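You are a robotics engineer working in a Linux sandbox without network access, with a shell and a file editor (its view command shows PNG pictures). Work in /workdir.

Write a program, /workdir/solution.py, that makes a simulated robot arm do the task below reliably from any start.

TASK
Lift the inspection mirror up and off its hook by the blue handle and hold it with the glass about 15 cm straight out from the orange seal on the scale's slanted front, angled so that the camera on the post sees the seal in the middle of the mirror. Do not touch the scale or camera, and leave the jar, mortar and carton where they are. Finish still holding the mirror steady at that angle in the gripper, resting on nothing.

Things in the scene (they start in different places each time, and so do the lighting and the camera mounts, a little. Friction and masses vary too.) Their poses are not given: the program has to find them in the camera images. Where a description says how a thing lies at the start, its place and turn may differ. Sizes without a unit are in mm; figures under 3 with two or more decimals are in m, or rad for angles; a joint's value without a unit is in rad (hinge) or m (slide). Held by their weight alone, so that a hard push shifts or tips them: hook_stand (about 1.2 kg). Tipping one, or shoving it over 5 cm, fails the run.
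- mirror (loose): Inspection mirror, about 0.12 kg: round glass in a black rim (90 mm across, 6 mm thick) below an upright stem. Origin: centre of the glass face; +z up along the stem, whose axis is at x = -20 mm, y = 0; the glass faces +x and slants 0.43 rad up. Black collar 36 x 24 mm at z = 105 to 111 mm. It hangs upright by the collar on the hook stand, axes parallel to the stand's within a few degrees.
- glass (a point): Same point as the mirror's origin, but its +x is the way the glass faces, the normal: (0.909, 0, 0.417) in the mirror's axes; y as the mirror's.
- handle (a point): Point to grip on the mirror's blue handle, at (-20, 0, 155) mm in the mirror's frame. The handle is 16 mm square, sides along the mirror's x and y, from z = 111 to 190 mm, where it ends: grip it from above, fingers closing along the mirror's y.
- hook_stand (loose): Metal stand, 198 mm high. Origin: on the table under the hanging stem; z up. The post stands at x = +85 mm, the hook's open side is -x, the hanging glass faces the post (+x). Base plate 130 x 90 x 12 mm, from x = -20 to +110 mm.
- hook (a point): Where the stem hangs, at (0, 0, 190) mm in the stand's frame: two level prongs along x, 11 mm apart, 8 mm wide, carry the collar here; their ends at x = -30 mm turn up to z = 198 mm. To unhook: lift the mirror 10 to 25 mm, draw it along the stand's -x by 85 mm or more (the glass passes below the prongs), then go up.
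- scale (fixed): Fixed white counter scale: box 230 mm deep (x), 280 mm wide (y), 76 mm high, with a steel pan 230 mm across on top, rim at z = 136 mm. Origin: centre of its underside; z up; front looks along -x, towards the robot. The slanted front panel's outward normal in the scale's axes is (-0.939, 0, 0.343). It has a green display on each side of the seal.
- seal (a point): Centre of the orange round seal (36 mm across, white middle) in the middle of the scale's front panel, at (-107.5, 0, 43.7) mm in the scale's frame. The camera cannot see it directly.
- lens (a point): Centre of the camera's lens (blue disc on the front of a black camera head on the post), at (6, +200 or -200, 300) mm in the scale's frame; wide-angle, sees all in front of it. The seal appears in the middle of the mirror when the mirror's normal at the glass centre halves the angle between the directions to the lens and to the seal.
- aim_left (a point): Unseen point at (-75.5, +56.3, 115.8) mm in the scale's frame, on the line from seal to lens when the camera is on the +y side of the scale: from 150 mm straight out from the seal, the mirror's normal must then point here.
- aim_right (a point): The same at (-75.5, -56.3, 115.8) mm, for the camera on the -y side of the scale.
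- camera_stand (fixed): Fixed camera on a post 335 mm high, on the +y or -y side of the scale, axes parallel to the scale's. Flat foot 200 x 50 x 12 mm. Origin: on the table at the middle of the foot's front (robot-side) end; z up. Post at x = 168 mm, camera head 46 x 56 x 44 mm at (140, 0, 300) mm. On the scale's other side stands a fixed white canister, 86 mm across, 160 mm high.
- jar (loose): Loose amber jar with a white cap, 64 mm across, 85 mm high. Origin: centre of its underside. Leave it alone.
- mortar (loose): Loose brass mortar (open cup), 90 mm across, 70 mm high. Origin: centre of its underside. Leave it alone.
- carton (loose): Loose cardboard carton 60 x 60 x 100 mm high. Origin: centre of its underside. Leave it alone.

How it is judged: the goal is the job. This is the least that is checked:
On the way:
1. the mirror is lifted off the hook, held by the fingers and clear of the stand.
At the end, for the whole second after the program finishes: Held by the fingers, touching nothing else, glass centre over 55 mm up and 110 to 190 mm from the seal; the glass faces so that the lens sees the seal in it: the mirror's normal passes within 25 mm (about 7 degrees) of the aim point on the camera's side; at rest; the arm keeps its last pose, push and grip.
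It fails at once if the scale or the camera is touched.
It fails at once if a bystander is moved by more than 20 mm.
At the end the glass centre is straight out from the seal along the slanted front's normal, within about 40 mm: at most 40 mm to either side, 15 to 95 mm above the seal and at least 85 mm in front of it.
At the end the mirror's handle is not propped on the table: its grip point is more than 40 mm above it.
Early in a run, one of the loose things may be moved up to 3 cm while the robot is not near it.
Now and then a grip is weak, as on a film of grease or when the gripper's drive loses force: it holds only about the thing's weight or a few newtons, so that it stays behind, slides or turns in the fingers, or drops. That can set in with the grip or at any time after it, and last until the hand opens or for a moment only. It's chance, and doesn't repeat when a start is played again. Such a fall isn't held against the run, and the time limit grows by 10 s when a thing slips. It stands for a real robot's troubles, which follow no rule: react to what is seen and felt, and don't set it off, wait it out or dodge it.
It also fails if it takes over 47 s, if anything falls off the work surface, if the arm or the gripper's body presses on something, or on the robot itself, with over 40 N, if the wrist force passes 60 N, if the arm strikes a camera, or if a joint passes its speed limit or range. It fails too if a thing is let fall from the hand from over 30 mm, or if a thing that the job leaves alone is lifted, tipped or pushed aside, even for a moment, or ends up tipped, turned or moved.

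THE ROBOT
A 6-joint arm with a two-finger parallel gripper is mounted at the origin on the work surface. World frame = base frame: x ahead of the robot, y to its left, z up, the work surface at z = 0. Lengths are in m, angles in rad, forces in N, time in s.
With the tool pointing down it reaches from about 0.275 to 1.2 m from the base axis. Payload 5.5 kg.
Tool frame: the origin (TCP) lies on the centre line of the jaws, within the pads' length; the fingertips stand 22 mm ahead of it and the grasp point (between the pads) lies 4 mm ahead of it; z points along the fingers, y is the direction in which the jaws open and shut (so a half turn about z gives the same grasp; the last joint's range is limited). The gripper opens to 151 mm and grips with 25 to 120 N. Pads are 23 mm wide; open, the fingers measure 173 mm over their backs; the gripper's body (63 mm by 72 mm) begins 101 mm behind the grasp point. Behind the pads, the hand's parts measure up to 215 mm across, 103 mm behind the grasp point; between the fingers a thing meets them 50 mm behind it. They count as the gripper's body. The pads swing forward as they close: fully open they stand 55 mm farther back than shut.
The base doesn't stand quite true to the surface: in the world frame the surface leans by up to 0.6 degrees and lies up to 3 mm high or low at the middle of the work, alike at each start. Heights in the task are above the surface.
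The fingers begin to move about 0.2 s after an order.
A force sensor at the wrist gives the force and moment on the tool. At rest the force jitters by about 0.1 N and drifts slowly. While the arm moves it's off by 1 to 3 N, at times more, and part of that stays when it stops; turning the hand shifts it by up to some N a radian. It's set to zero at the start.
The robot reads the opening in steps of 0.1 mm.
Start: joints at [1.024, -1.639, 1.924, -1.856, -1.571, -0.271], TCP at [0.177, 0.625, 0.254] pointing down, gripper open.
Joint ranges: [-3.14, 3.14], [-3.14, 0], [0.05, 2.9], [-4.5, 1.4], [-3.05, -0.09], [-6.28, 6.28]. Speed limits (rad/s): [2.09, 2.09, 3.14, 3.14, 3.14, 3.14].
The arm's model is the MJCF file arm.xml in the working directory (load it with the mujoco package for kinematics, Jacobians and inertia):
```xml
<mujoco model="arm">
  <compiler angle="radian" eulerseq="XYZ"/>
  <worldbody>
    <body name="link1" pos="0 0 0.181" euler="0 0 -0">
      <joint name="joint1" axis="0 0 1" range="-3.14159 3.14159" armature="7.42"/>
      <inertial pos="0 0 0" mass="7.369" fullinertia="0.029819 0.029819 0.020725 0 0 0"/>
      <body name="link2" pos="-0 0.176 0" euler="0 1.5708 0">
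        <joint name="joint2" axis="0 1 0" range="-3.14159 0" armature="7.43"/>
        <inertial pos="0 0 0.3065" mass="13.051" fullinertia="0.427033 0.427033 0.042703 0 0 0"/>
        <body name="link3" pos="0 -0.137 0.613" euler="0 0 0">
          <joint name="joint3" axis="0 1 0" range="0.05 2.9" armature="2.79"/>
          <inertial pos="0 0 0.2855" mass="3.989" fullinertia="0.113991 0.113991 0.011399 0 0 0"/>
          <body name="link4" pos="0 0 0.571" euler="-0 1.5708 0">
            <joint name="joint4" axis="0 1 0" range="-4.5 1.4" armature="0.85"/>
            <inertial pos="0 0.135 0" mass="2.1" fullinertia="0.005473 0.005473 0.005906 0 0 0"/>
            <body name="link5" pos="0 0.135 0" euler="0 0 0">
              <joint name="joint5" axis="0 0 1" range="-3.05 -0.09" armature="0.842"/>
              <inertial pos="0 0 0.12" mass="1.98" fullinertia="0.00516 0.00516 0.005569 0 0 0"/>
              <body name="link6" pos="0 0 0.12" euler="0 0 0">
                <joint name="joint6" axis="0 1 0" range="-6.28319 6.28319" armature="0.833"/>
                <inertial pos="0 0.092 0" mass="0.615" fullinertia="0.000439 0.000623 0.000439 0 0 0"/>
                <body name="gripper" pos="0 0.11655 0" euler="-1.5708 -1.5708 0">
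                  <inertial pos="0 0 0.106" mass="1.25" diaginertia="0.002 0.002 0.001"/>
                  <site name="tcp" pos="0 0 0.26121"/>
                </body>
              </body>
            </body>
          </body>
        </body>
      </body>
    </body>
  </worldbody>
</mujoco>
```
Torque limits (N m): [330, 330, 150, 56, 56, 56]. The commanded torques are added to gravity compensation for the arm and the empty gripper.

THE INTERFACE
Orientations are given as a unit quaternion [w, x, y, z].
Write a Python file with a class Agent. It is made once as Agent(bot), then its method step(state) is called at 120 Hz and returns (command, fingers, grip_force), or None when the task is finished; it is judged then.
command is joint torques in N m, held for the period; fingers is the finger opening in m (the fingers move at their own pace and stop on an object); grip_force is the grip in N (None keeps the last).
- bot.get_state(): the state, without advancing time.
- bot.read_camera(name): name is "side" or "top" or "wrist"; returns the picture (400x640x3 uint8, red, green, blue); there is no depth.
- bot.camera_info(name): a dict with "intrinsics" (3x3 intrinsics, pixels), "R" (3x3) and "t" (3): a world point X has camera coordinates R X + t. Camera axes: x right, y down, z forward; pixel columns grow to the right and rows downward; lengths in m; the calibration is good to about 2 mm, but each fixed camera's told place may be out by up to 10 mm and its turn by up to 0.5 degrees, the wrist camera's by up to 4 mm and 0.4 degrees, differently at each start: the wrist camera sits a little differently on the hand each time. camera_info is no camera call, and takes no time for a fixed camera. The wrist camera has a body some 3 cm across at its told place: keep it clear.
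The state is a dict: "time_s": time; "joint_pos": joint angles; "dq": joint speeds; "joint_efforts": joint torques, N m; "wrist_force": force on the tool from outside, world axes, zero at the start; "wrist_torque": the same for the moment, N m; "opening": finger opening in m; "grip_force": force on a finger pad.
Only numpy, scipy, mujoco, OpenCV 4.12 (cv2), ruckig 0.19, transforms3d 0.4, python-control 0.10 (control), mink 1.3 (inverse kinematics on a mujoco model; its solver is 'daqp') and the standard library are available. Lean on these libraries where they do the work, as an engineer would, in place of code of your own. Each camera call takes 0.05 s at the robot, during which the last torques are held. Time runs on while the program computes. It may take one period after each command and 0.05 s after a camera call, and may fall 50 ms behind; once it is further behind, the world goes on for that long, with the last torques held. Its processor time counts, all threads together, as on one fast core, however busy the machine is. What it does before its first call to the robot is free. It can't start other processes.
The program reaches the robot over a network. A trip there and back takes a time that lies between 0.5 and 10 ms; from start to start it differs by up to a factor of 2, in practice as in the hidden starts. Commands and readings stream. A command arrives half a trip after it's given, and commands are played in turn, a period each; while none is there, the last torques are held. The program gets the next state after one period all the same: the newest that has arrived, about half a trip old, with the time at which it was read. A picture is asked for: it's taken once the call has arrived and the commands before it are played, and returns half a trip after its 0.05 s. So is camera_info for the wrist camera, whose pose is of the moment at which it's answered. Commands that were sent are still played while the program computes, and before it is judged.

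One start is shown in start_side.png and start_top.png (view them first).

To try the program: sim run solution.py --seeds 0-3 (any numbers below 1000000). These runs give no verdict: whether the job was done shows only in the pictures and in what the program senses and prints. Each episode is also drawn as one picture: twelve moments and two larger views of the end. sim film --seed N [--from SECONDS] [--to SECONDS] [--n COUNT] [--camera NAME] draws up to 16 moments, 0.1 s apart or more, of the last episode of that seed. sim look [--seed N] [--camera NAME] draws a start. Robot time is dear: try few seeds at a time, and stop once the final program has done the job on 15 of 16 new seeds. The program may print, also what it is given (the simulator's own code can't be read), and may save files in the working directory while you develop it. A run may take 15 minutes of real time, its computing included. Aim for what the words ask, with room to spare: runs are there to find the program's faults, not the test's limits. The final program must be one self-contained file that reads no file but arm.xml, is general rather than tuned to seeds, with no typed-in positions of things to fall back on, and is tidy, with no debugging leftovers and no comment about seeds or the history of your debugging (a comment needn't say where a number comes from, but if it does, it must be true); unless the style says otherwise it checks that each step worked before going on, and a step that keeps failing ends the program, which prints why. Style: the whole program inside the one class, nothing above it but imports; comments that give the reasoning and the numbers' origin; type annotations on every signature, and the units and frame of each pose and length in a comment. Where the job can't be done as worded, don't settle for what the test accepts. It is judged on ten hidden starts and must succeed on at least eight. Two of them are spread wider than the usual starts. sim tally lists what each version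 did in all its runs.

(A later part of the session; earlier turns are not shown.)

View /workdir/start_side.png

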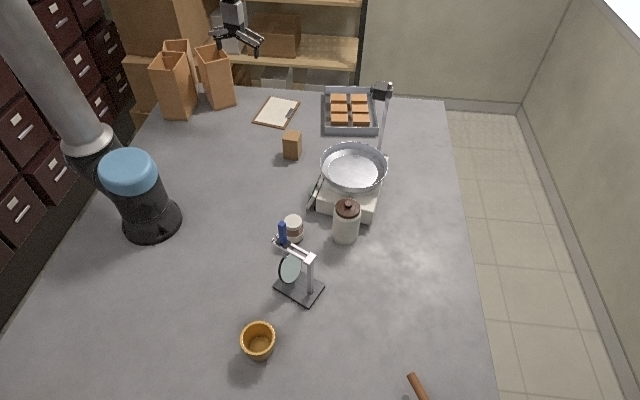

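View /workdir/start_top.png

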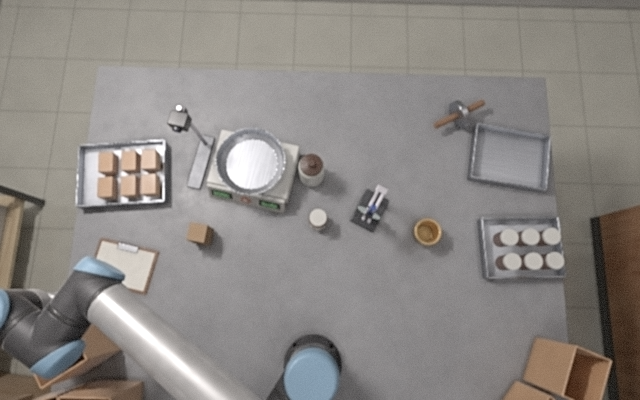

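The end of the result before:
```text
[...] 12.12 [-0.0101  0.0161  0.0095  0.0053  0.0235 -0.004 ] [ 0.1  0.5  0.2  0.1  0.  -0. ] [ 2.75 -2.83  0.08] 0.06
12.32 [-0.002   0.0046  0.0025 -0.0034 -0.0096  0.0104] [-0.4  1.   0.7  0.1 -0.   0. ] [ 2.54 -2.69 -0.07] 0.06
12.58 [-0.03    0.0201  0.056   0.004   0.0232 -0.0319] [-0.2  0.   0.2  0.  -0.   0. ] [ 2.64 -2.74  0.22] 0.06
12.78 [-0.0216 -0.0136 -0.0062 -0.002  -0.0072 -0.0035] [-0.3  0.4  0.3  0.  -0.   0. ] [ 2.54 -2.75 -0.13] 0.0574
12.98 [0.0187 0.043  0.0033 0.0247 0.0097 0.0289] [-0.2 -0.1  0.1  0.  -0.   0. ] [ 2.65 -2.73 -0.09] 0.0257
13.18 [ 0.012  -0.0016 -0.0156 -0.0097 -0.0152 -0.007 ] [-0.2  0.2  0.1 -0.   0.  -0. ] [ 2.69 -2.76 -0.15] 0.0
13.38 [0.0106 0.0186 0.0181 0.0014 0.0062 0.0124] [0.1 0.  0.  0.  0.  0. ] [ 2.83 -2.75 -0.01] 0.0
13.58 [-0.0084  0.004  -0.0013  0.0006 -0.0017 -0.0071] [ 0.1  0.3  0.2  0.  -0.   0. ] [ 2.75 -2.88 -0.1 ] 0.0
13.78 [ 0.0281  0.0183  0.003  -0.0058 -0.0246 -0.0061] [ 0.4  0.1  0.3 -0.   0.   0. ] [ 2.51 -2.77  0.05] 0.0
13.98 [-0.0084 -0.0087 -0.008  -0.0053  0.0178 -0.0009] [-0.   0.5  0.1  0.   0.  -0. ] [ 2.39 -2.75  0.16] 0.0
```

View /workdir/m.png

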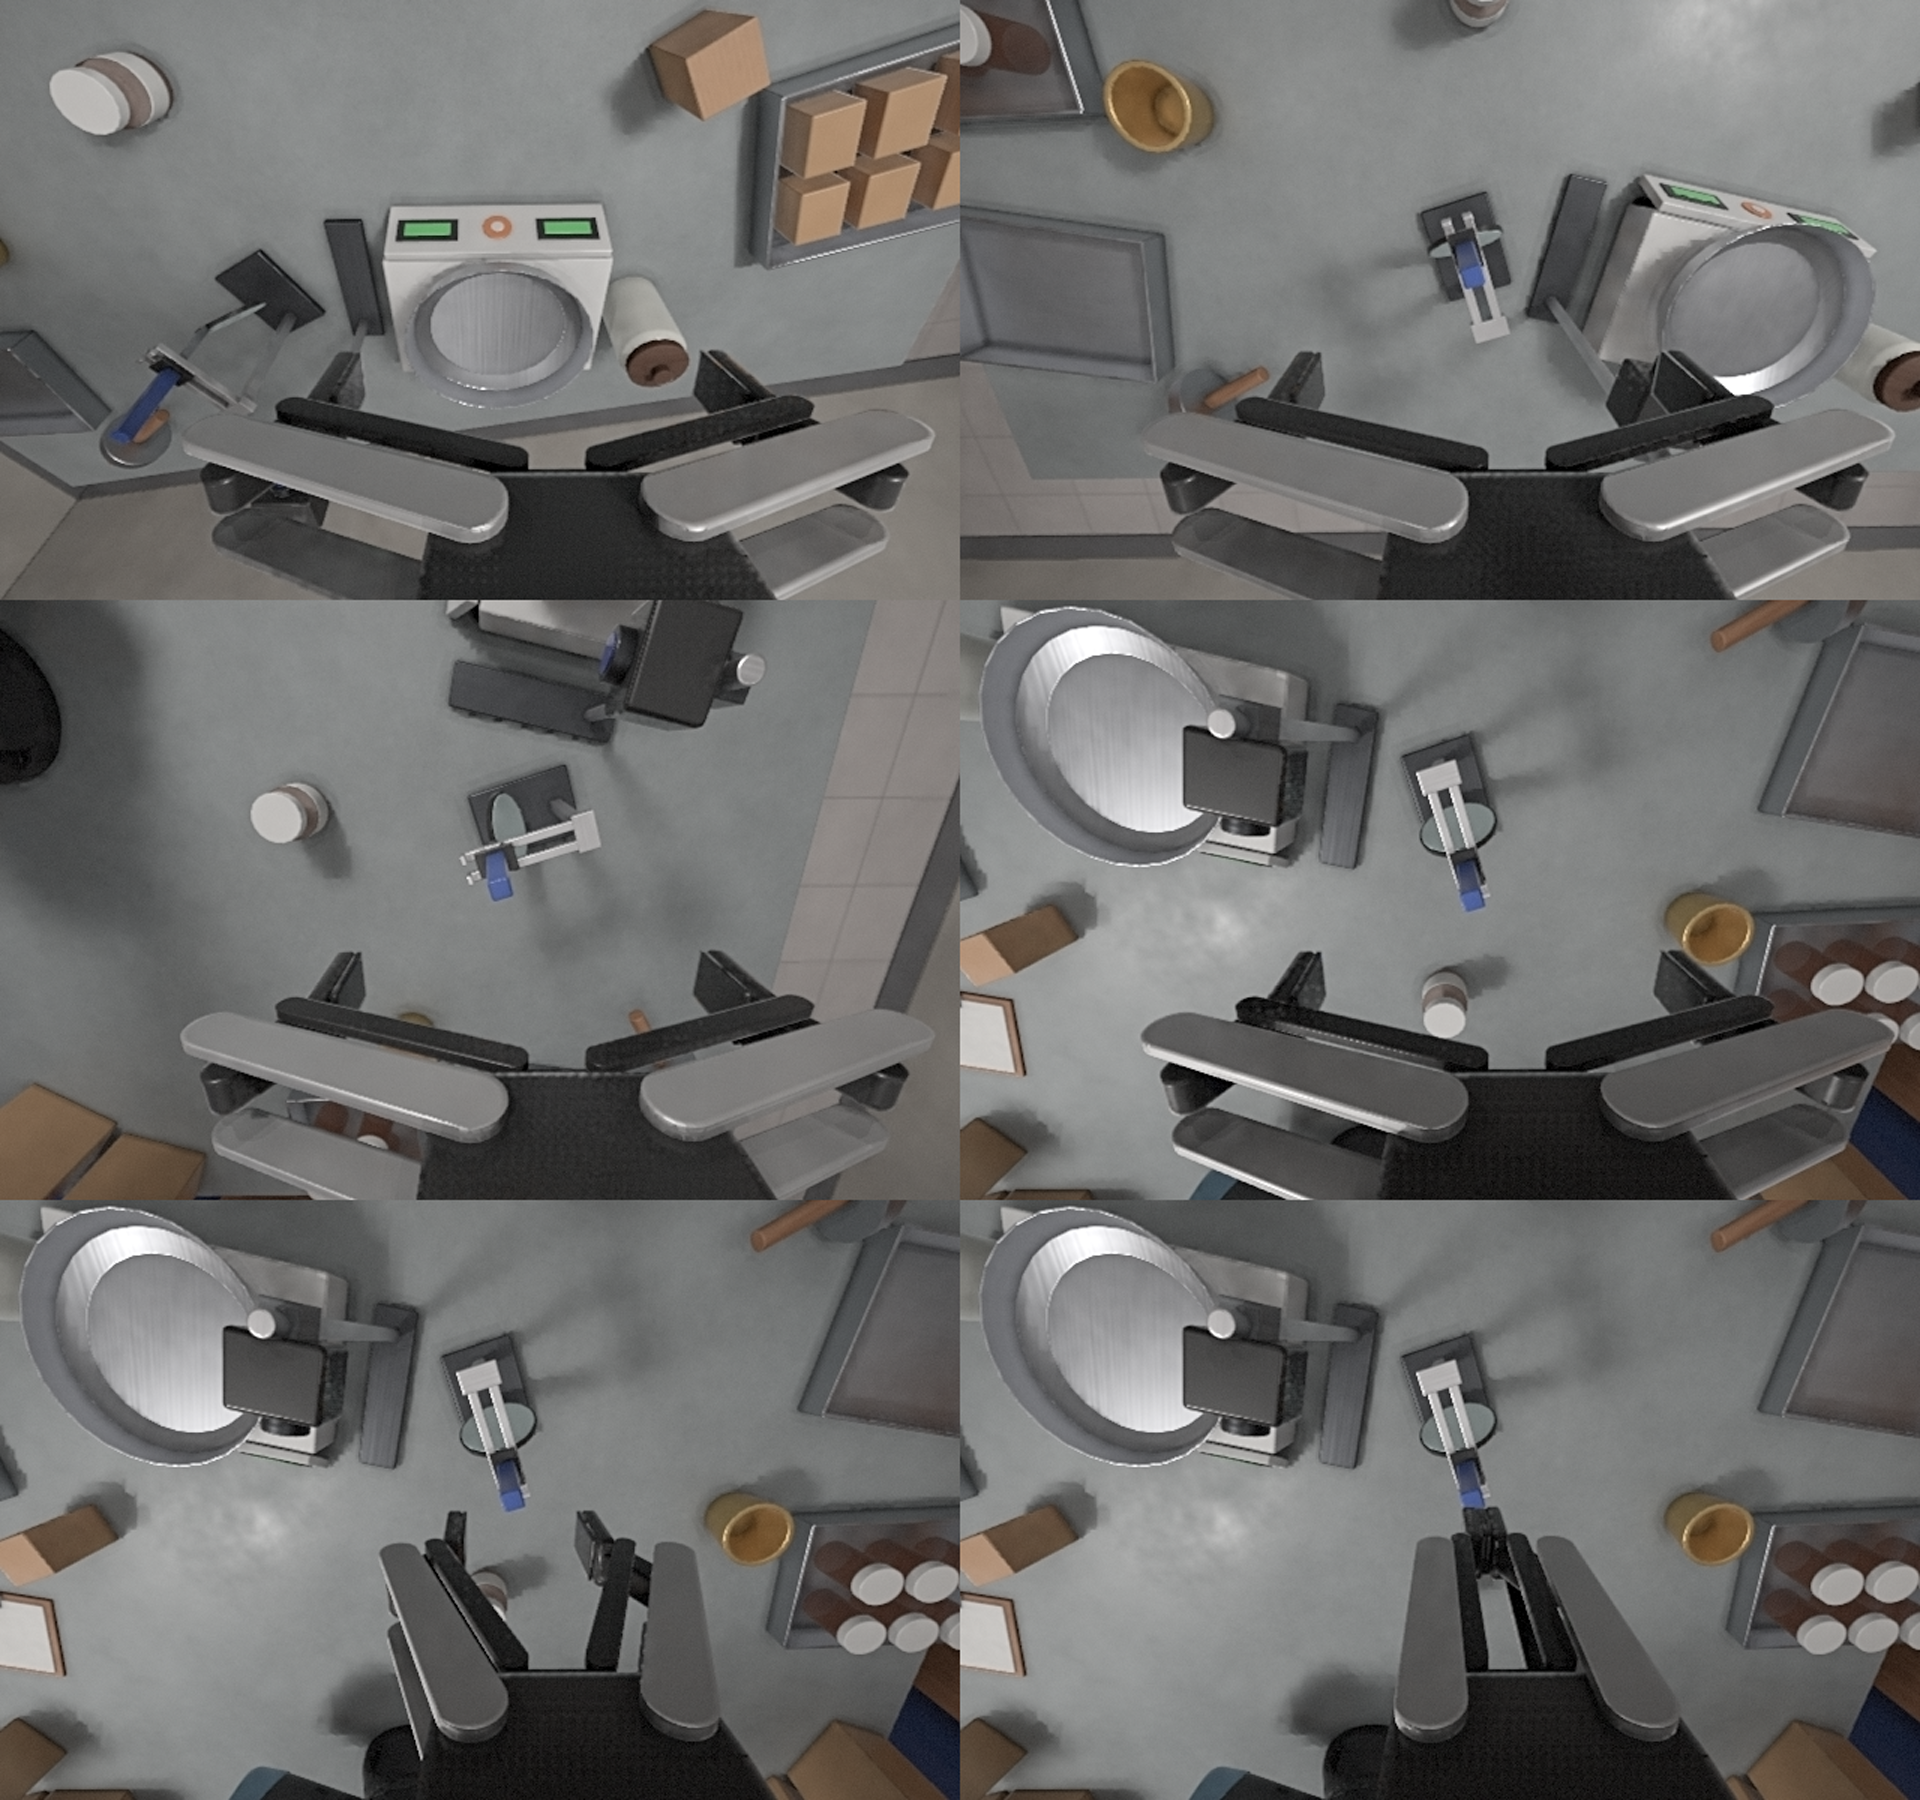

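```bash
cd /workdir; cat > dev/zoom.py <<'E'
import cv2,numpy as np,pickle,glob
S,L=pickle.load(open(glob.glob('dev/p1*')[0],'rb'))
I=[cv2.resize(s['im'][90:240,270:420,::-1],None,fx=6,fy=6,interpolation=cv2.INTER_CUBIC) for s in (S[3],S[5])]
cv2.imwrite('m.png',np.hstack(I))
for s,pts in ((S[5],[(340,198),(338,186),(345,148),(310,158),(320,116),(300,110),(380,170)]),):
  for u,v in pts: print((u,v),s['im'][v,u])
E
python dev/zoom.py; for s in $(seq 8 39); do sim look --seed $s --camera top; done | tail -1; python -c "
import cv2,numpy as np
I=[cv2.imread(f'pics/look_{i}.png')[80:300,120:520] for i in range(11,43)]
cv2.imwrite('m2.png',np.vstack([np.hstack(I[i:i+4]) for i in range(0,32,4)]))
"
```

View /workdir/m.png

View /workdir/m2.png

```text
(340, 198) [ 81 100 160]
(338, 186) [69 74 96]
(345, 148) [123 131 130]
(310, 158) [119 126 125]
(320, 116) [180 178 177]
(300, 110) [65 66 68]
(380, 170) [137 139 138]
picture: /workdir/pics/look_42.png
```

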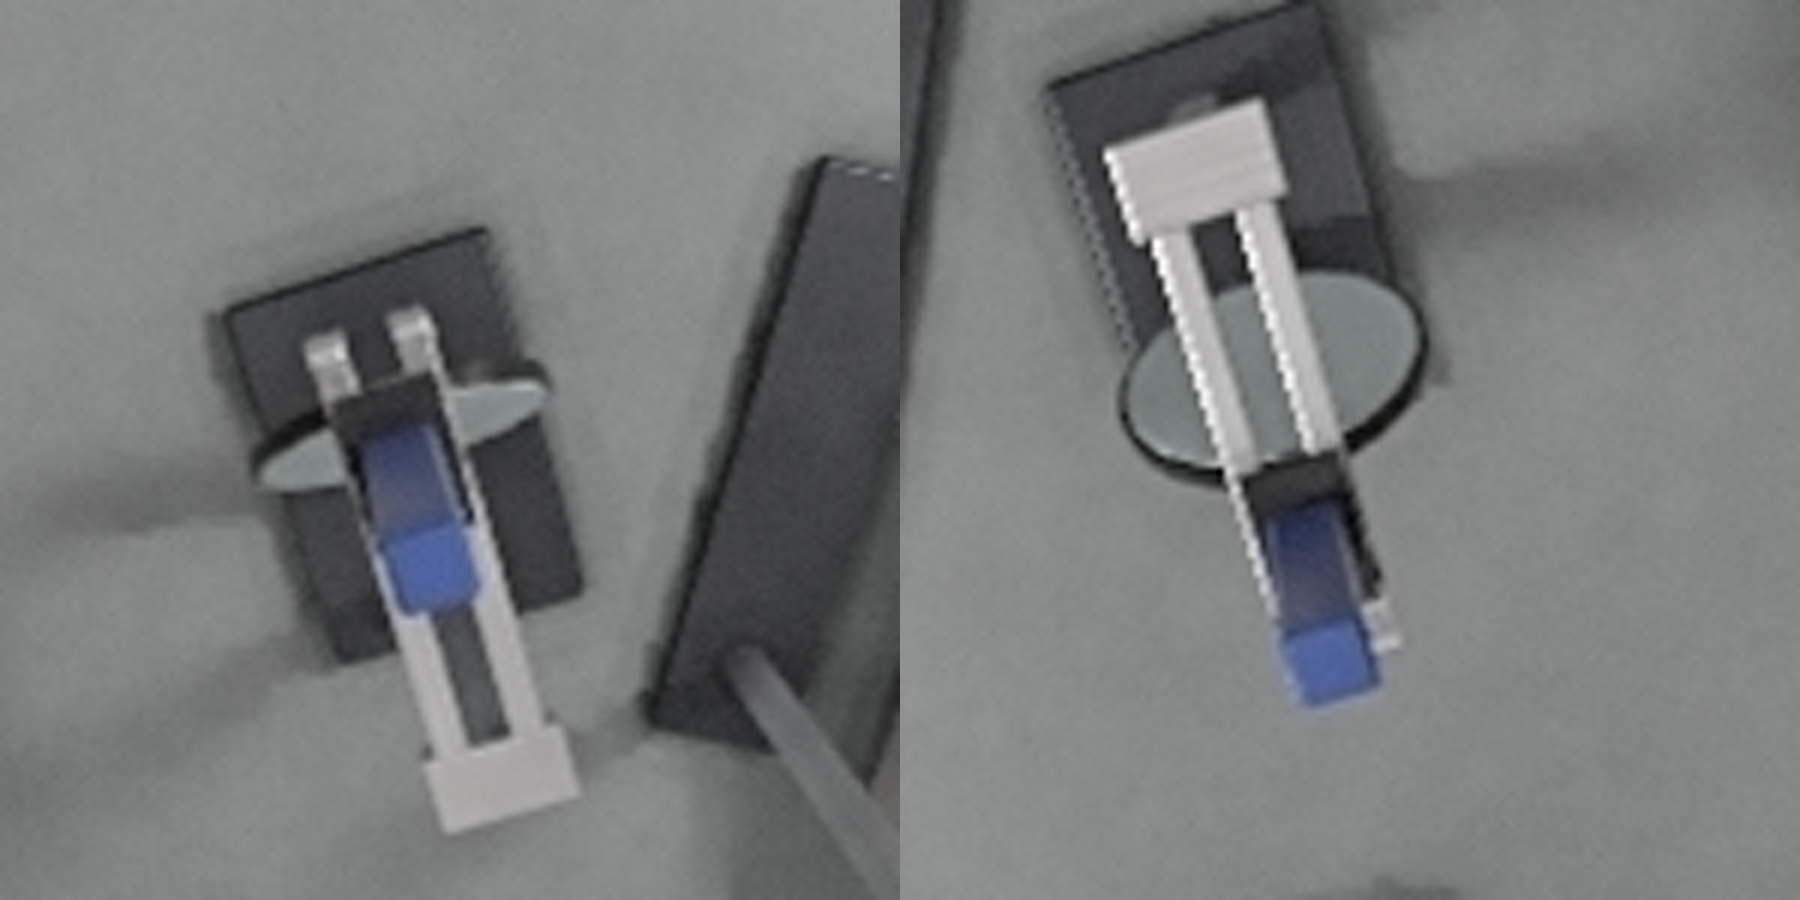

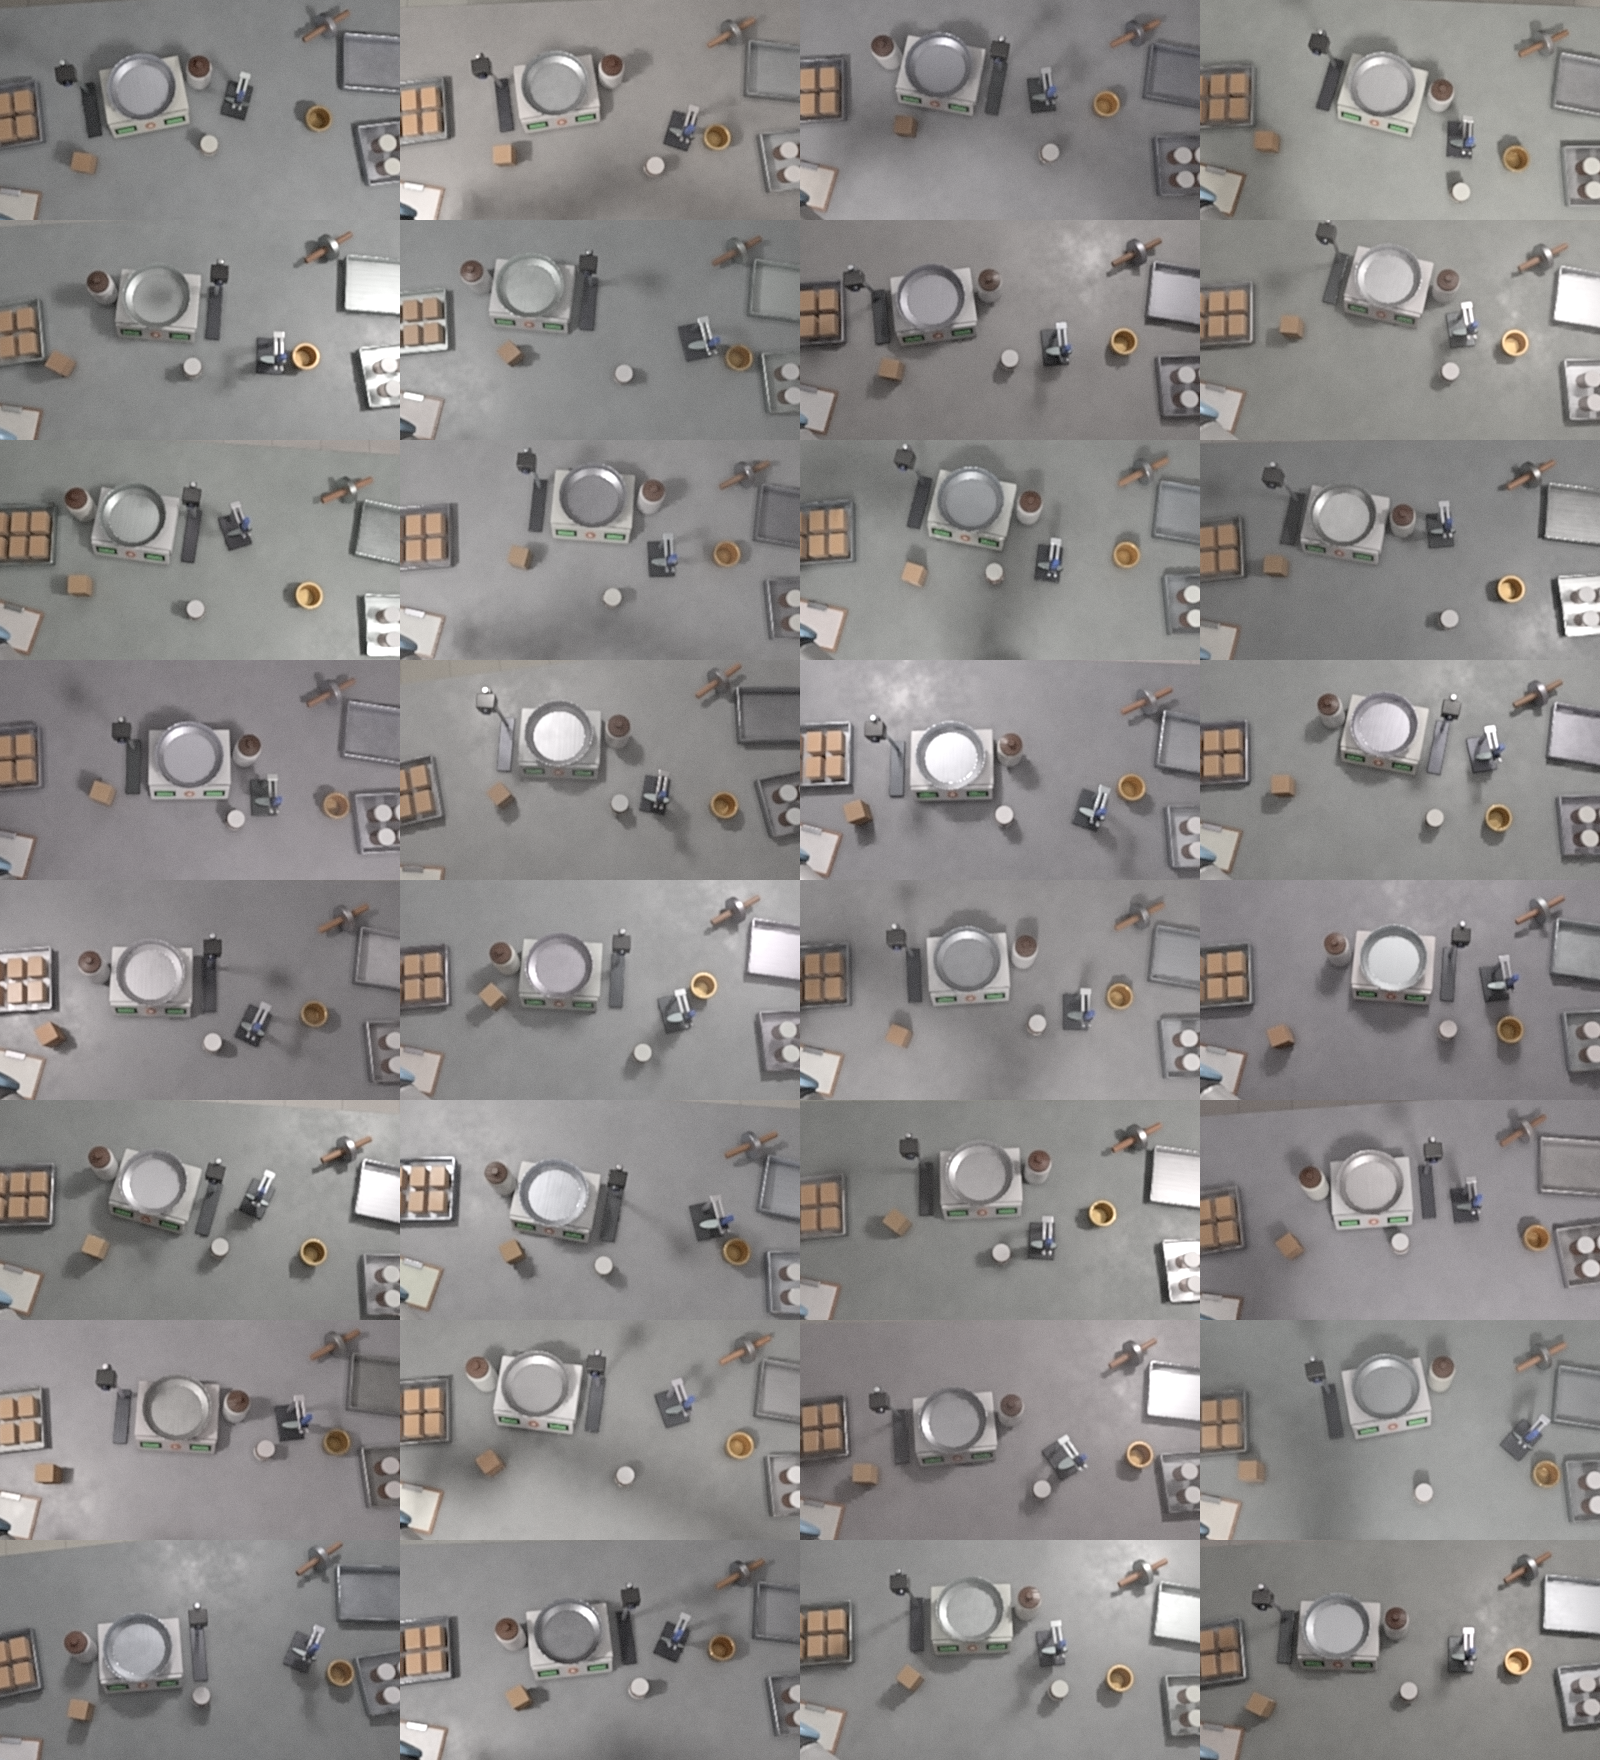

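```bash
cd /workdir; cat > solution.py <<'E'
import itertools
from collections.abc import Callable, Generator
from typing import Any

import cv2
import mink
import mujoco
import numpy as np
import ruckig
from scipy.optimize import least_squares
from scipy.spatial.transform import Rotation


class Agent:
    DT = 1 / 120
    BANDWIDTH = 22.0
    SEAL = np.array([-0.1075, 0.0, 0.0437])
    PANEL_NORMAL = np.array([-0.939, 0.0, 0.343])
    GLASS_SLANT = 0.43
    GLASS_RADIUS = 0.042
    HANDLE = np.array([-0.020, 0.0, 0.155])
    HANG = np.array([0.020, 0.0, 0.085])
    GRASP_AHEAD = 0.004
    TRAVEL_Z = 0.375
    OPEN = 0.045
    GRIP = 80.0

    def __init__(self, bot: Any) -> None:
        self.bot = bot
        self.model = mujoco.MjModel.from_xml_path("arm.xml")
        self.data = mujoco.MjData(self.model)
        self.ik_state = mink.Configuration(self.model)
        self.ik_task = mink.FrameTask("tcp", "site", position_cost=1.0, orientation_cost=0.3)
        self.slant = self._pose(euler=(0, -self.GLASS_SLANT, 0))
        self.nominal_hold = np.linalg.inv(self._pose(self.HANDLE + [0, 0, self.GRASP_AHEAD], (np.pi, 0, 0)))
        self.handle = (self._box((-0.028, -0.008, 0.111), (-0.012, 0.008, 0.190)), "blue")
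        self.glass = (self._apply(self.slant, self._disc(self.GLASS_RADIUS)), "light")
        self.stand_parts = [
            (self._box((-0.020, -0.045, 0.0), (0.110, 0.045, 0.012)), "dark"),
            (self._box((0.020, 0.0055, 0.186), (0.070, 0.0135, 0.190)), "light"),
            (self._box((0.020, -0.0135, 0.186), (0.070, -0.0055, 0.190)), "light")]
        self.state = bot.get_state()
        self.q = np.array(self.state["joint_pos"])
        self.dq, self.ddq, self.integral = np.zeros(6), np.zeros(6), np.zeros(6)
        self.fingers = self.state["opening"]
        self.mount = np.linalg.inv(self._fk(self.q)) @ self._told_pose(bot.camera_info("wrist"))
        self.intrinsics = {n: np.array(bot.camera_info(n)["intrinsics"]) for n in ("top", "side", "wrist")}
        self.job = self._job()

    def step(self, state: dict) -> tuple[np.ndarray, float, float] | None:
        self.state = state
        try:
            next(self.job)
        except StopIteration:
            return None
        except RuntimeError as reason:
            print(f"Giving up: {reason}")
            return None
        return self._torques(), self.fingers, self.GRIP

    # ---- geometry
    @staticmethod
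    def _pose(xyz: Any = (0, 0, 0), euler: Any = (0, 0, 0)) -> np.ndarray:
        pose = np.eye(4)
        pose[:3, :3] = Rotation.from_euler("xyz", euler).as_matrix()
        pose[:3, 3] = xyz
        return pose

    @staticmethod
    def _apply(pose: np.ndarray, points: Any) -> np.ndarray:
        return np.asarray(points) @ pose[:3, :3].T + pose[:3, 3]

    @staticmethod
    def _yaw(pose: np.ndarray) -> float:
        return float(np.arctan2(pose[1, 0], pose[0, 0]))

    @staticmethod
    def _box(low: tuple, high: tuple) -> np.ndarray:
        return np.array(list(itertools.product(*zip(low, high))))

    @staticmethod
    def _disc(radius: float) -> np.ndarray:
        angle = np.linspace(0, 2 * np.pi, 48, endpoint=False)
        return radius * np.c_[0 * angle, np.cos(angle), np.sin(angle)]

    def _nudge(self, pose: np.ndarray, pivot: Any, change: np.ndarray) -> np.ndarray:
        move = self._pose(euler=change[3:])
        move[:3, 3] = pivot - move[:3, :3] @ pivot + change[:3]
        return pose @ move

    # ---- motion
    def _fk(self, q: np.ndarray) -> np.ndarray:
        self.data.qpos[:] = q
        mujoco.mj_kinematics(self.model, self.data)
        pose = np.eye(4)
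        pose[:3, :3], pose[:3, 3] = self.data.site_xmat[0].reshape(3, 3), self.data.site_xpos[0]
        return pose

    def _ik(self, tool: np.ndarray, q: np.ndarray) -> np.ndarray:
        self.ik_state.update(q)
        self.ik_task.set_target(mink.SE3.from_matrix(tool))
        for _ in range(20):
            change = mink.solve_ik(self.ik_state, [self.ik_task], 1.0, "daqp", 1e-9)
            self.ik_state.integrate_inplace(change, 1.0)
            if np.abs(change).max() < 1e-4:
                break
        if np.abs(self.ik_task.compute_error(self.ik_state)).max() > 1e-3:
            raise RuntimeError(f"the tool cannot reach {tool[:3, 3].round(3)}")
        return self.ik_state.q

    def _torques(self) -> np.ndarray:
        error, w = self.q - self.state["joint_pos"], self.BANDWIDTH
        self.integral += 4 * w * w * error * self.DT
        self.model.opt.gravity[:] = 0
        self.data.qpos[:], self.data.qvel[:] = self.state["joint_pos"], self.dq
        self.data.qacc[:] = self.ddq + w * w * error + 1.7 * w * (self.dq - self.state["dq"]) + self.integral
        self.model.opt.disableflags |= mujoco.mjtDisableBit.mjDSBL_CONSTRAINT
        mujoco.mj_inverse(self.model, self.data)
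        return self.data.qfrc_inverse.copy()

    def _wait(self, seconds: float) -> Generator:
        for _ in range(round(seconds / self.DT)):
            yield

    def _move(self, goal: np.ndarray, speed: float = 0.45, turn: float | None = None, guard: float = np.inf) -> Generator:
        start = self._fk(self.q)
        shift = goal[:3, 3] - start[:3, 3]
        if turn is None:
            turn = (self._yaw(goal) - self._yaw(start) + np.pi) % (2 * np.pi) - np.pi
        spin = Rotation.from_rotvec([0, 0, turn]).as_matrix()
        tilt = Rotation.from_matrix((spin @ start[:3, :3]).T @ goal[:3, :3]).as_rotvec()
        rate = 1 / max(np.linalg.norm(shift) / speed, abs(turn) / 1.7, np.linalg.norm(tilt) / 0.8, 0.1)
        limits, profile = ruckig.InputParameter(1), ruckig.Trajectory(1)
        limits.current_position, limits.target_position = [0.0], [1.0]
        limits.max_velocity, limits.max_acceleration, limits.max_jerk = [rate], [3 * rate], [20 * rate]
        ruckig.Ruckig(1).calculate(limits, profile)
        force, push = np.array(self.state["wrist_force"]), np.zeros(3)
        for t in np.arange(self.DT, profile.duration + 2 * self.DT, self.DT):
            share = profile.at_time(min(t, profile.duration))[0][0]
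            tool = self._pose(start[:3, 3] + share * shift, (0, 0, share * turn))
            tool[:3, :3] = tool[:3, :3] @ start[:3, :3] @ Rotation.from_rotvec(share * tilt).as_matrix()
            q = self._ik(tool, self.q)
            dq = (q - self.q) / self.DT
            self.q, self.dq, self.ddq = q, dq, (dq - self.dq) / self.DT
            yield
            push += 0.3 * (self.state["wrist_force"] - force - push)
            if np.linalg.norm(push) > guard:
                break
        self.dq, self.ddq = np.zeros(6), np.zeros(6)
        return bool(np.linalg.norm(push) <= guard)

    def _set_fingers(self, opening: float) -> Generator:
        self.fingers = opening
        yield from self._wait(0.35)
        for _ in range(20):
            before = self.state["opening"]
            yield from self._wait(0.1)
            if abs(self.state["opening"] - before) < 0.0003:
                return

    # ---- vision
    @staticmethod
    def _told_pose(info: dict) -> np.ndarray:
        pose = np.eye(4)
        pose[:3, :3], pose[:3, 3] = info["R"], info["t"]
        return np.linalg.inv(pose)

    def _view(self, name: str, picture: np.ndarray, pose: np.ndarray) -> dict:
        red, green, blue = cv2.split(cv2.GaussianBlur(picture.astype(np.float32), (0, 0), 0.7))
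        light = (red + green + blue) / 3
        return {"K": self.intrinsics[name], "pose": pose, "light": light, "dark": -light,
                "blue": blue - (red + green) / 2, "green": green - np.maximum(red, blue), "orange": red - blue}

    def _look(self, name: str) -> Generator:
        yield from self._wait(0.1)
        tool = self._fk(self.state["joint_pos"])
        pose = tool @ self.mount if name == "wrist" else self._told_pose(self.bot.camera_info(name))
        view = self._view(name, self.bot.read_camera(name), pose)
        view["tool"] = tool
        yield
        return view

    @staticmethod
    def _project(view: dict, pose: np.ndarray, points: Any) -> np.ndarray:
        camera = view["pose"]
        pixel = (np.asarray(points) @ pose[:3, :3].T + pose[:3, 3] - camera[:3, 3]) @ camera[:3, :3] @ view["K"].T
        return pixel[..., :2] / pixel[..., 2:]

    @staticmethod
    def _at_height(view: dict, pixel: np.ndarray, z: float) -> np.ndarray:
        eye, ray = view["pose"][:3, 3], view["pose"][:3, :3] @ np.linalg.solve(view["K"], [*pixel, 1.0])
        return eye + ray * (z - eye[2]) / ray[2]

    @staticmethod
    def _blobs(mask: np.ndarray, least: int) -> list[tuple[int, np.ndarray]]:
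        count, _, stats, centres = cv2.connectedComponentsWithStats(mask.astype(np.uint8))
        found = [(int(stats[i, cv2.CC_STAT_AREA]), centres[i]) for i in range(1, count)]
        return sorted((blob for blob in found if blob[0] >= least), key=lambda blob: -blob[0])

    def _edges(self, view: dict, pose: np.ndarray, part: tuple, reach: float) -> tuple:
        corners, channel = part
        pixels = self._project(view, pose, corners)
        hull = cv2.convexHull(pixels.astype(np.float32), returnPoints=False).ravel()
        after = np.roll(hull, -1)
        side = pixels[after] - pixels[hull]
        length = np.linalg.norm(side, axis=1)
        along = np.arange(1.0, length.sum(), 3.0)
        index = np.searchsorted(np.cumsum(length), along)
        share = 1 - (np.cumsum(length)[index] - along) / length[index]
        points = corners[hull[index]] + share[:, None] * (corners[after[index]] - corners[hull[index]])
        normals = side[index] @ [[0, -1], [1, 0]] / length[index, None]
        offsets = np.arange(-reach - 1, reach + 1.1, 0.5)
        centres = self._project(view, pose, points)
        grid = (centres[:, None] + offsets[:, None] * normals[:, None]).astype(np.float32)
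        profile = cv2.remap(view[channel], grid, None, cv2.INTER_LINEAR, borderMode=cv2.BORDER_REPLICATE)
        fall = profile[:, :-2] - profile[:, 2:]
        peak = fall[:, 1:-1].argmax(axis=1) + 1
        left, top, right = (fall[np.arange(len(peak)), peak + k] for k in (-1, 0, 1))
        offset = offsets[peak + 1] + 0.25 * (right - left) / np.maximum(2 * top - left - right, 1e-3)
        seen = (top > 5) & (top >= left) & (top >= right)
        return points[seen], (centres + offset[:, None] * normals)[seen], normals[seen], float(seen.mean())

    def _support(self, scene: list[tuple], reach: float) -> float:
        return float(np.mean([self._edges(view, pose, part, reach)[3] for view, pose, part in scene]))

    def _fit(self, scene: Callable[[np.ndarray], list], spread: np.ndarray, reaches: tuple) -> Generator:
        x = np.zeros(len(spread))
        for reach in reaches:
            matches = [self._edges(view, pose, part, reach) for view, pose, part in scene(x * spread)]

            def misfit(x: np.ndarray) -> np.ndarray:
                gaps = np.concatenate([((self._project(view, pose, points) - pixels) * normals).sum(axis=1)
                                       for (view, pose, _), (points, pixels, normals, _) in zip(scene(x * spread), matches)])
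                return np.r_[np.arcsinh(gaps / (0.2 * reach)) * 0.2 * reach, x]

            x = least_squares(misfit, x, method="lm", max_nfev=6, xtol=1e-2, ftol=1e-2).x
            yield
        return x * spread

    def _find_scale(self, view: dict) -> np.ndarray | None:
        green = self._blobs(view["green"] > 0.4 * view["green"].max(), 8)[:6]
        spots = [self._at_height(view, pixel, self.SEAL[2]) for _, pixel in green]
        for right, left in itertools.permutations(spots, 2):
            across = left - right
            if across[1] < 0 or abs(np.linalg.norm(across) - 0.170) > 0.02:
                continue
            scale = self._pose((left + right) / 2, (0, 0, np.arctan2(-across[0], across[1]))) @ self._pose(-self.SEAL)
            ring = self._project(view, scale, self.SEAL + self._apply(self._pose(euler=(0, 0.35, 0)), self._disc(0.013)))
            if cv2.remap(view["orange"], ring[None].astype(np.float32), None, cv2.INTER_LINEAR).mean() > 20:
                return scale
        return None

    def _camera_side(self, views: list[dict]) -> float:
        support = {}
        for side in (1.0, -1.0):
            foot = self._box((-0.117, side * 0.2 - 0.025, 0.0), (0.083, side * 0.2 + 0.025, 0.012))
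            support[side] = self._support([(view, self._find_scale(view), (foot, "dark")) for view in views], 2)
        print("side", support)
        return max(support, key=support.get)

    def _find_handle(self, view: dict, least: int) -> list[np.ndarray]:
        mask = (view["blue"] > 18) & (view["blue"] > 0.25 * view["light"]) & (view["green"] < -15)
        return [self._at_height(view, pixel, 0.245) for _, pixel in self._blobs(mask, least)]

    def _stand_scene(self, views: list[dict], stand: np.ndarray, mirror: np.ndarray) -> list[tuple]:
        return ([(view, stand, part) for view in views for part in self.stand_parts]
                + [(view, mirror, self.handle) for view in views] + [(views[-1], mirror, self.glass)])

    def _locate_stand(self, views: list[dict], near: np.ndarray) -> Generator:
        spots = [min(self._find_handle(view, 60), key=lambda spot: np.linalg.norm(spot - near), default=None) for view in views]
        if any(spot is None for spot in spots):
            return None
        centre = np.mean(spots, axis=0) * [1, 1, 0]
        guesses = [self._pose(centre, (0, 0, yaw)) for yaw in np.arange(-1.4, 1.41, 0.1)]
        scores = [self._support(self._stand_scene(views, g, g @ self._pose(self.HANG)), 3) for g in guesses]
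        print("yaw scores", np.round(scores, 2))
        guess = guesses[int(np.argmax(scores))]
        yield

        def unpack(x: np.ndarray) -> tuple:
            stand = self._nudge(guess, (0, 0, 0.19), x[:6])
            mirror = self._nudge(stand @ self._pose(self.HANG), (-0.02, 0, 0.105), np.r_[x[6:8], 0, 0, 0, x[8]])
            return self.mount @ self._pose(x[9:12], x[12:]), stand, mirror

        def scene(x: np.ndarray) -> list[tuple]:
            mount, stand, mirror = unpack(x)
            return self._stand_scene([{**view, "pose": view["tool"] @ mount} for view in views], stand, mirror)

        spread = np.array([0.01, 0.01, 0.003, 0.005, 0.005, 0.1, 0.002, 0.001, 0.03] + [0.002] * 3 + [0.004] * 3)
        x = yield from self._fit(scene, spread, (6, 4, 3, 2, 2))
        self._dbg("stand", scene(x), x)
        return unpack(x)

    def _measure_hold(self, hold: np.ndarray) -> Generator:
        view = yield from self._look("wrist")
        view["pose"] = self.mount

        def place(x: np.ndarray) -> np.ndarray:
            return self._nudge(hold, self.HANDLE, x)

        def scene(x: np.ndarray) -> list[tuple]:
            return [(view, place(x), self.glass), (view, place(x), self.handle)]

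        x = yield from self._fit(scene, np.array([0.003, 0.001, 0.01, 0.005, 0.1, 0.01]), (8, 4, 3, 2))
        self._dbg("hold", scene(x), x)
        return place(x)

    def _dbg(self, *a: Any) -> None:
        pass

    def _aimed_mirror(self, scale: np.ndarray, side: float) -> np.ndarray:
        centre = self.SEAL + 0.150 * self.PANEL_NORMAL
        to_lens = np.array([0.006, side * 0.200, 0.300]) - centre
        normal = to_lens / np.linalg.norm(to_lens) - self.PANEL_NORMAL
        normal /= np.linalg.norm(normal)
        return scale @ self._pose(centre, (0, self.GLASS_SLANT - np.arcsin(normal[2]), np.arctan2(normal[1], normal[0])))

    def _job(self) -> Generator:
        top = yield from self._look("top")
        scale = self._find_scale(top)
        near = self._find_handle(top, 8)[0]
        start = self._fk(self.q)
        self.fingers = 0.15
        yield from self._move(self._pose((0, 0, self.TRAVEL_Z - start[2, 3])) @ start)
        goal = scale @ self._pose((-0.2, 0, self.TRAVEL_Z), (np.pi, 0.25, np.pi))
        yield from self._move(goal, turn=(self._yaw(goal) - self._yaw(start)) % (2 * np.pi))
        front = yield from self._look("wrist")
        scale = self._find_scale(front)
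        side = self._camera_side([top, front])
        self.fingers = self.OPEN
        views = []
        for yaw, turn in ((np.pi, None), (0.0, -np.pi)):
            yield from self._move(self._pose((*near[:2], self.TRAVEL_Z), (np.pi, 0, yaw)), turn=turn)
            views.append((yield from self._look("wrist")))
        self.mount, stand, mirror = yield from self._locate_stand(views, near)
        front["pose"] = front["tool"] @ self.mount
        scale = self._find_scale(front)
        hold = self.nominal_hold
        grasp = mirror @ np.linalg.inv(hold)
        yield from self._move(self._pose((0, 0, self.TRAVEL_Z - grasp[2, 3])) @ grasp)
        yield from self._move(grasp, 0.15, guard=8)
        yield from self._set_fingers(0.0)
        hold = yield from self._measure_hold(hold)
        for back, up, speed in ((0, 0.02, 0.06), (0.095, 0.06, 0.1), (0.095, 0.17, 0.2)):
            yield from self._move(self._pose(stand[:3, :3] @ [-back, 0, up]) @ grasp, speed, guard=8)
            hold = yield from self._measure_hold(hold)
        aimed = self._aimed_mirror(scale, side)
        over = self._pose((*aimed[:2, 3], self._fk(self.q)[2, 3]), (np.pi, 0, self._yaw(aimed)))
        yield from self._move(over, 0.3)
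        hold = yield from self._measure_hold(hold)
        yield from self._move(aimed @ np.linalg.inv(hold), 0.15)
        hold = yield from self._measure_hold(hold)
        yield from self._wait(0.5)
        hold = yield from self._measure_hold(hold)
E
cat > dev/wrap.txt <<'E'

import pickle, zlib, time
np.set_printoptions(precision=4,suppress=True,linewidth=170)
Base=Agent
class Agent(Base):
    def __init__(s,bot):
        s.shots=[];s.log=[];s.fits=[]
        super().__init__(bot)
        s.mount0=s.mount.copy()
    def _view(s,name,pic,pose):
        s.shots.append(dict(name=name,im=pic,pose=pose,tool=s._fk(s.state['joint_pos']),t=s.state['time_s'],K=s.intrinsics[name]))
        v=super()._view(name,pic,pose); v['id']=len(s.shots)-1; return v
    def _dbg(s,tag,scene,x):
        print(f"{s.state['time_s']:.2f} {tag}",np.round(np.asarray(x)*1000,1),'sup',[round(s._edges(v,p,q,1.5)[3],2) for v,p,q in scene],'op',round(s.state['opening'],4),round(s.state['grip_force']),s.state['wrist_force'].round(1))
        s.fits.append((tag,s.state['time_s'],[(v['id'],s._project(v,p,q[0])) for v,p,q in scene]))
    def step(s,st):
        try: r=super().step(st)
        except Exception:
            import traceback; traceback.print_exc(); r=None
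        s.log.append(np.r_[st['time_s'],s.q,st['joint_pos'],st['wrist_force'],st['wrist_torque'],st['opening'],st['grip_force']])
        if r is None:
            for n in ('top','side','wrist'): s._view(n,s.bot.read_camera(n),s._told_pose(s.bot.camera_info(n)))
            name='%08x'%zlib.crc32(s.shots[0]['im'].tobytes()); print('saved',name)
            pickle.dump(dict(shots=s.shots,log=np.array(s.log),fits=s.fits,mount0=s.mount0,mount=s.mount),open(f'/workdir/dev/r_{name}.pkl','wb'))
        return r
E
cat > dev/show.py <<'E'
import cv2,numpy as np,pickle,sys
D=pickle.load(open(f'dev/r_{sys.argv[1]}.pkl','rb')); out=[]
for tag,t,parts in D['fits']:
    for i in sorted({i for i,_ in parts}):
        P=np.vstack([p for j,p in parts if j==i]); c=(P.min(0)+P.max(0))/2; h=max(80,np.ptp(P,axis=0).max()/2+10); k=240/h
        A=np.array([[k,0,240-k*c[0]],[0,k,240-k*c[1]]])
        im=cv2.warpAffine(D['shots'][i]['im'][...,::-1].copy(),A,(480,480),flags=cv2.INTER_CUBIC)
        for j,p in parts:
            if j==i: cv2.polylines(im,[cv2.convexHull(((p*k+A[:,2])*16).astype('i4'))],True,(0,0,255),1,cv2.LINE_AA,4)
        cv2.putText(im,f'{tag} {t:.1f}',(5,20),0,.7,(0,255,255),2); out.append(im)
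out=out[int(sys.argv[2]) if len(sys.argv)>2 else 0:][:16]
while len(out)%4: out.append(out[0]*0)
cv2.imwrite('m.png',np.vstack([np.hstack(out[i:i+4]) for i in range(0,len(out),4)]))
E
cat > dev/run.sh <<'E'
cat solution.py dev/wrap.txt > devsol.py; sim run devsol.py --seeds $1
E
sh dev/run.sh 0
```

```text
seed 0: ran (19.09 s)
  peaks (forces smoothed over 0.04 s; joint_speed as a share of its limit): {'wrist_N': 6.45, 'joint_speed': 0.73}
  printed:
    side {1.0: 0.007042253521126761, -1.0: 0.7627329192546584}
    yaw scores [0.29 0.31 0.3  0.29 0.3  0.29 0.31 0.32 0.32 0.34 0.34 0.38 0.41 0.46 0.47 0.47 0.64 0.82 0.6  0.45 0.48 0.43 0.37 0.41 0.36 0.33 0.32 0.28 0.28]
    6.85 stand [ -0.1   0.   -0.4 -10.6   0.8   2.1  -0.4   0.    6.6   0.5  -1.4  -0.7   1.7   1.4   0.2] sup [0.75, 0.96, 0.81, 0.68, 0.93, 0.9, 0.75, 0.63, 0.88] op 0.045 0 [ 2.8 -2.9  0.2]
    9.64 hold [ 0.7 -0.3 -0.1  1.4  6.3  2.4] sup [0.84, 0.44] op 0.0131 81 [ 2.6 -2.4  6.4]
    10.04 hold [-0.2  0.  -0.2 -0.5 -0.1  2.6] sup [0.88, 0.43] op 0.0131 80 [ 2.1 -1.9 -1.2]
    11.84 hold [-0.3  0.  -0.6 -0.6  0.1  0.8] sup [1.0, 0.44] op 0.0131 80 [ 2.3 -2.  -1.5]
    13.08 hold [ 0.1 -0.1  0.2  0.5  0.5  0.8] sup [1.0, 0.44] op 0.0131 80 [ 2.5 -1.7 -1.2]
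    15.17 hold [-0.5 -0.1 -0.7 -0.8 -1.6  1. ] sup [0.82, 0.44] op 0.0131 80 [ 2.1 -4.6 -1.3]
    16.94 hold [-1.1 -0.3 -2.3  0.5 -6.3 -0.1] sup [0.95, 0.64] op 0.0131 80 [ 1.8 -4.4 -2.3]
    17.63 hold [-0.6 -0.1 -1.   0.6 -2.3  0.7] sup [0.95, 0.62] op 0.0131 80 [ 2.3 -4.4 -2.5]
    saved ab0b1998
seed 0 drawn, picture: /workdir/pics/film_6_0.png
1 run
```

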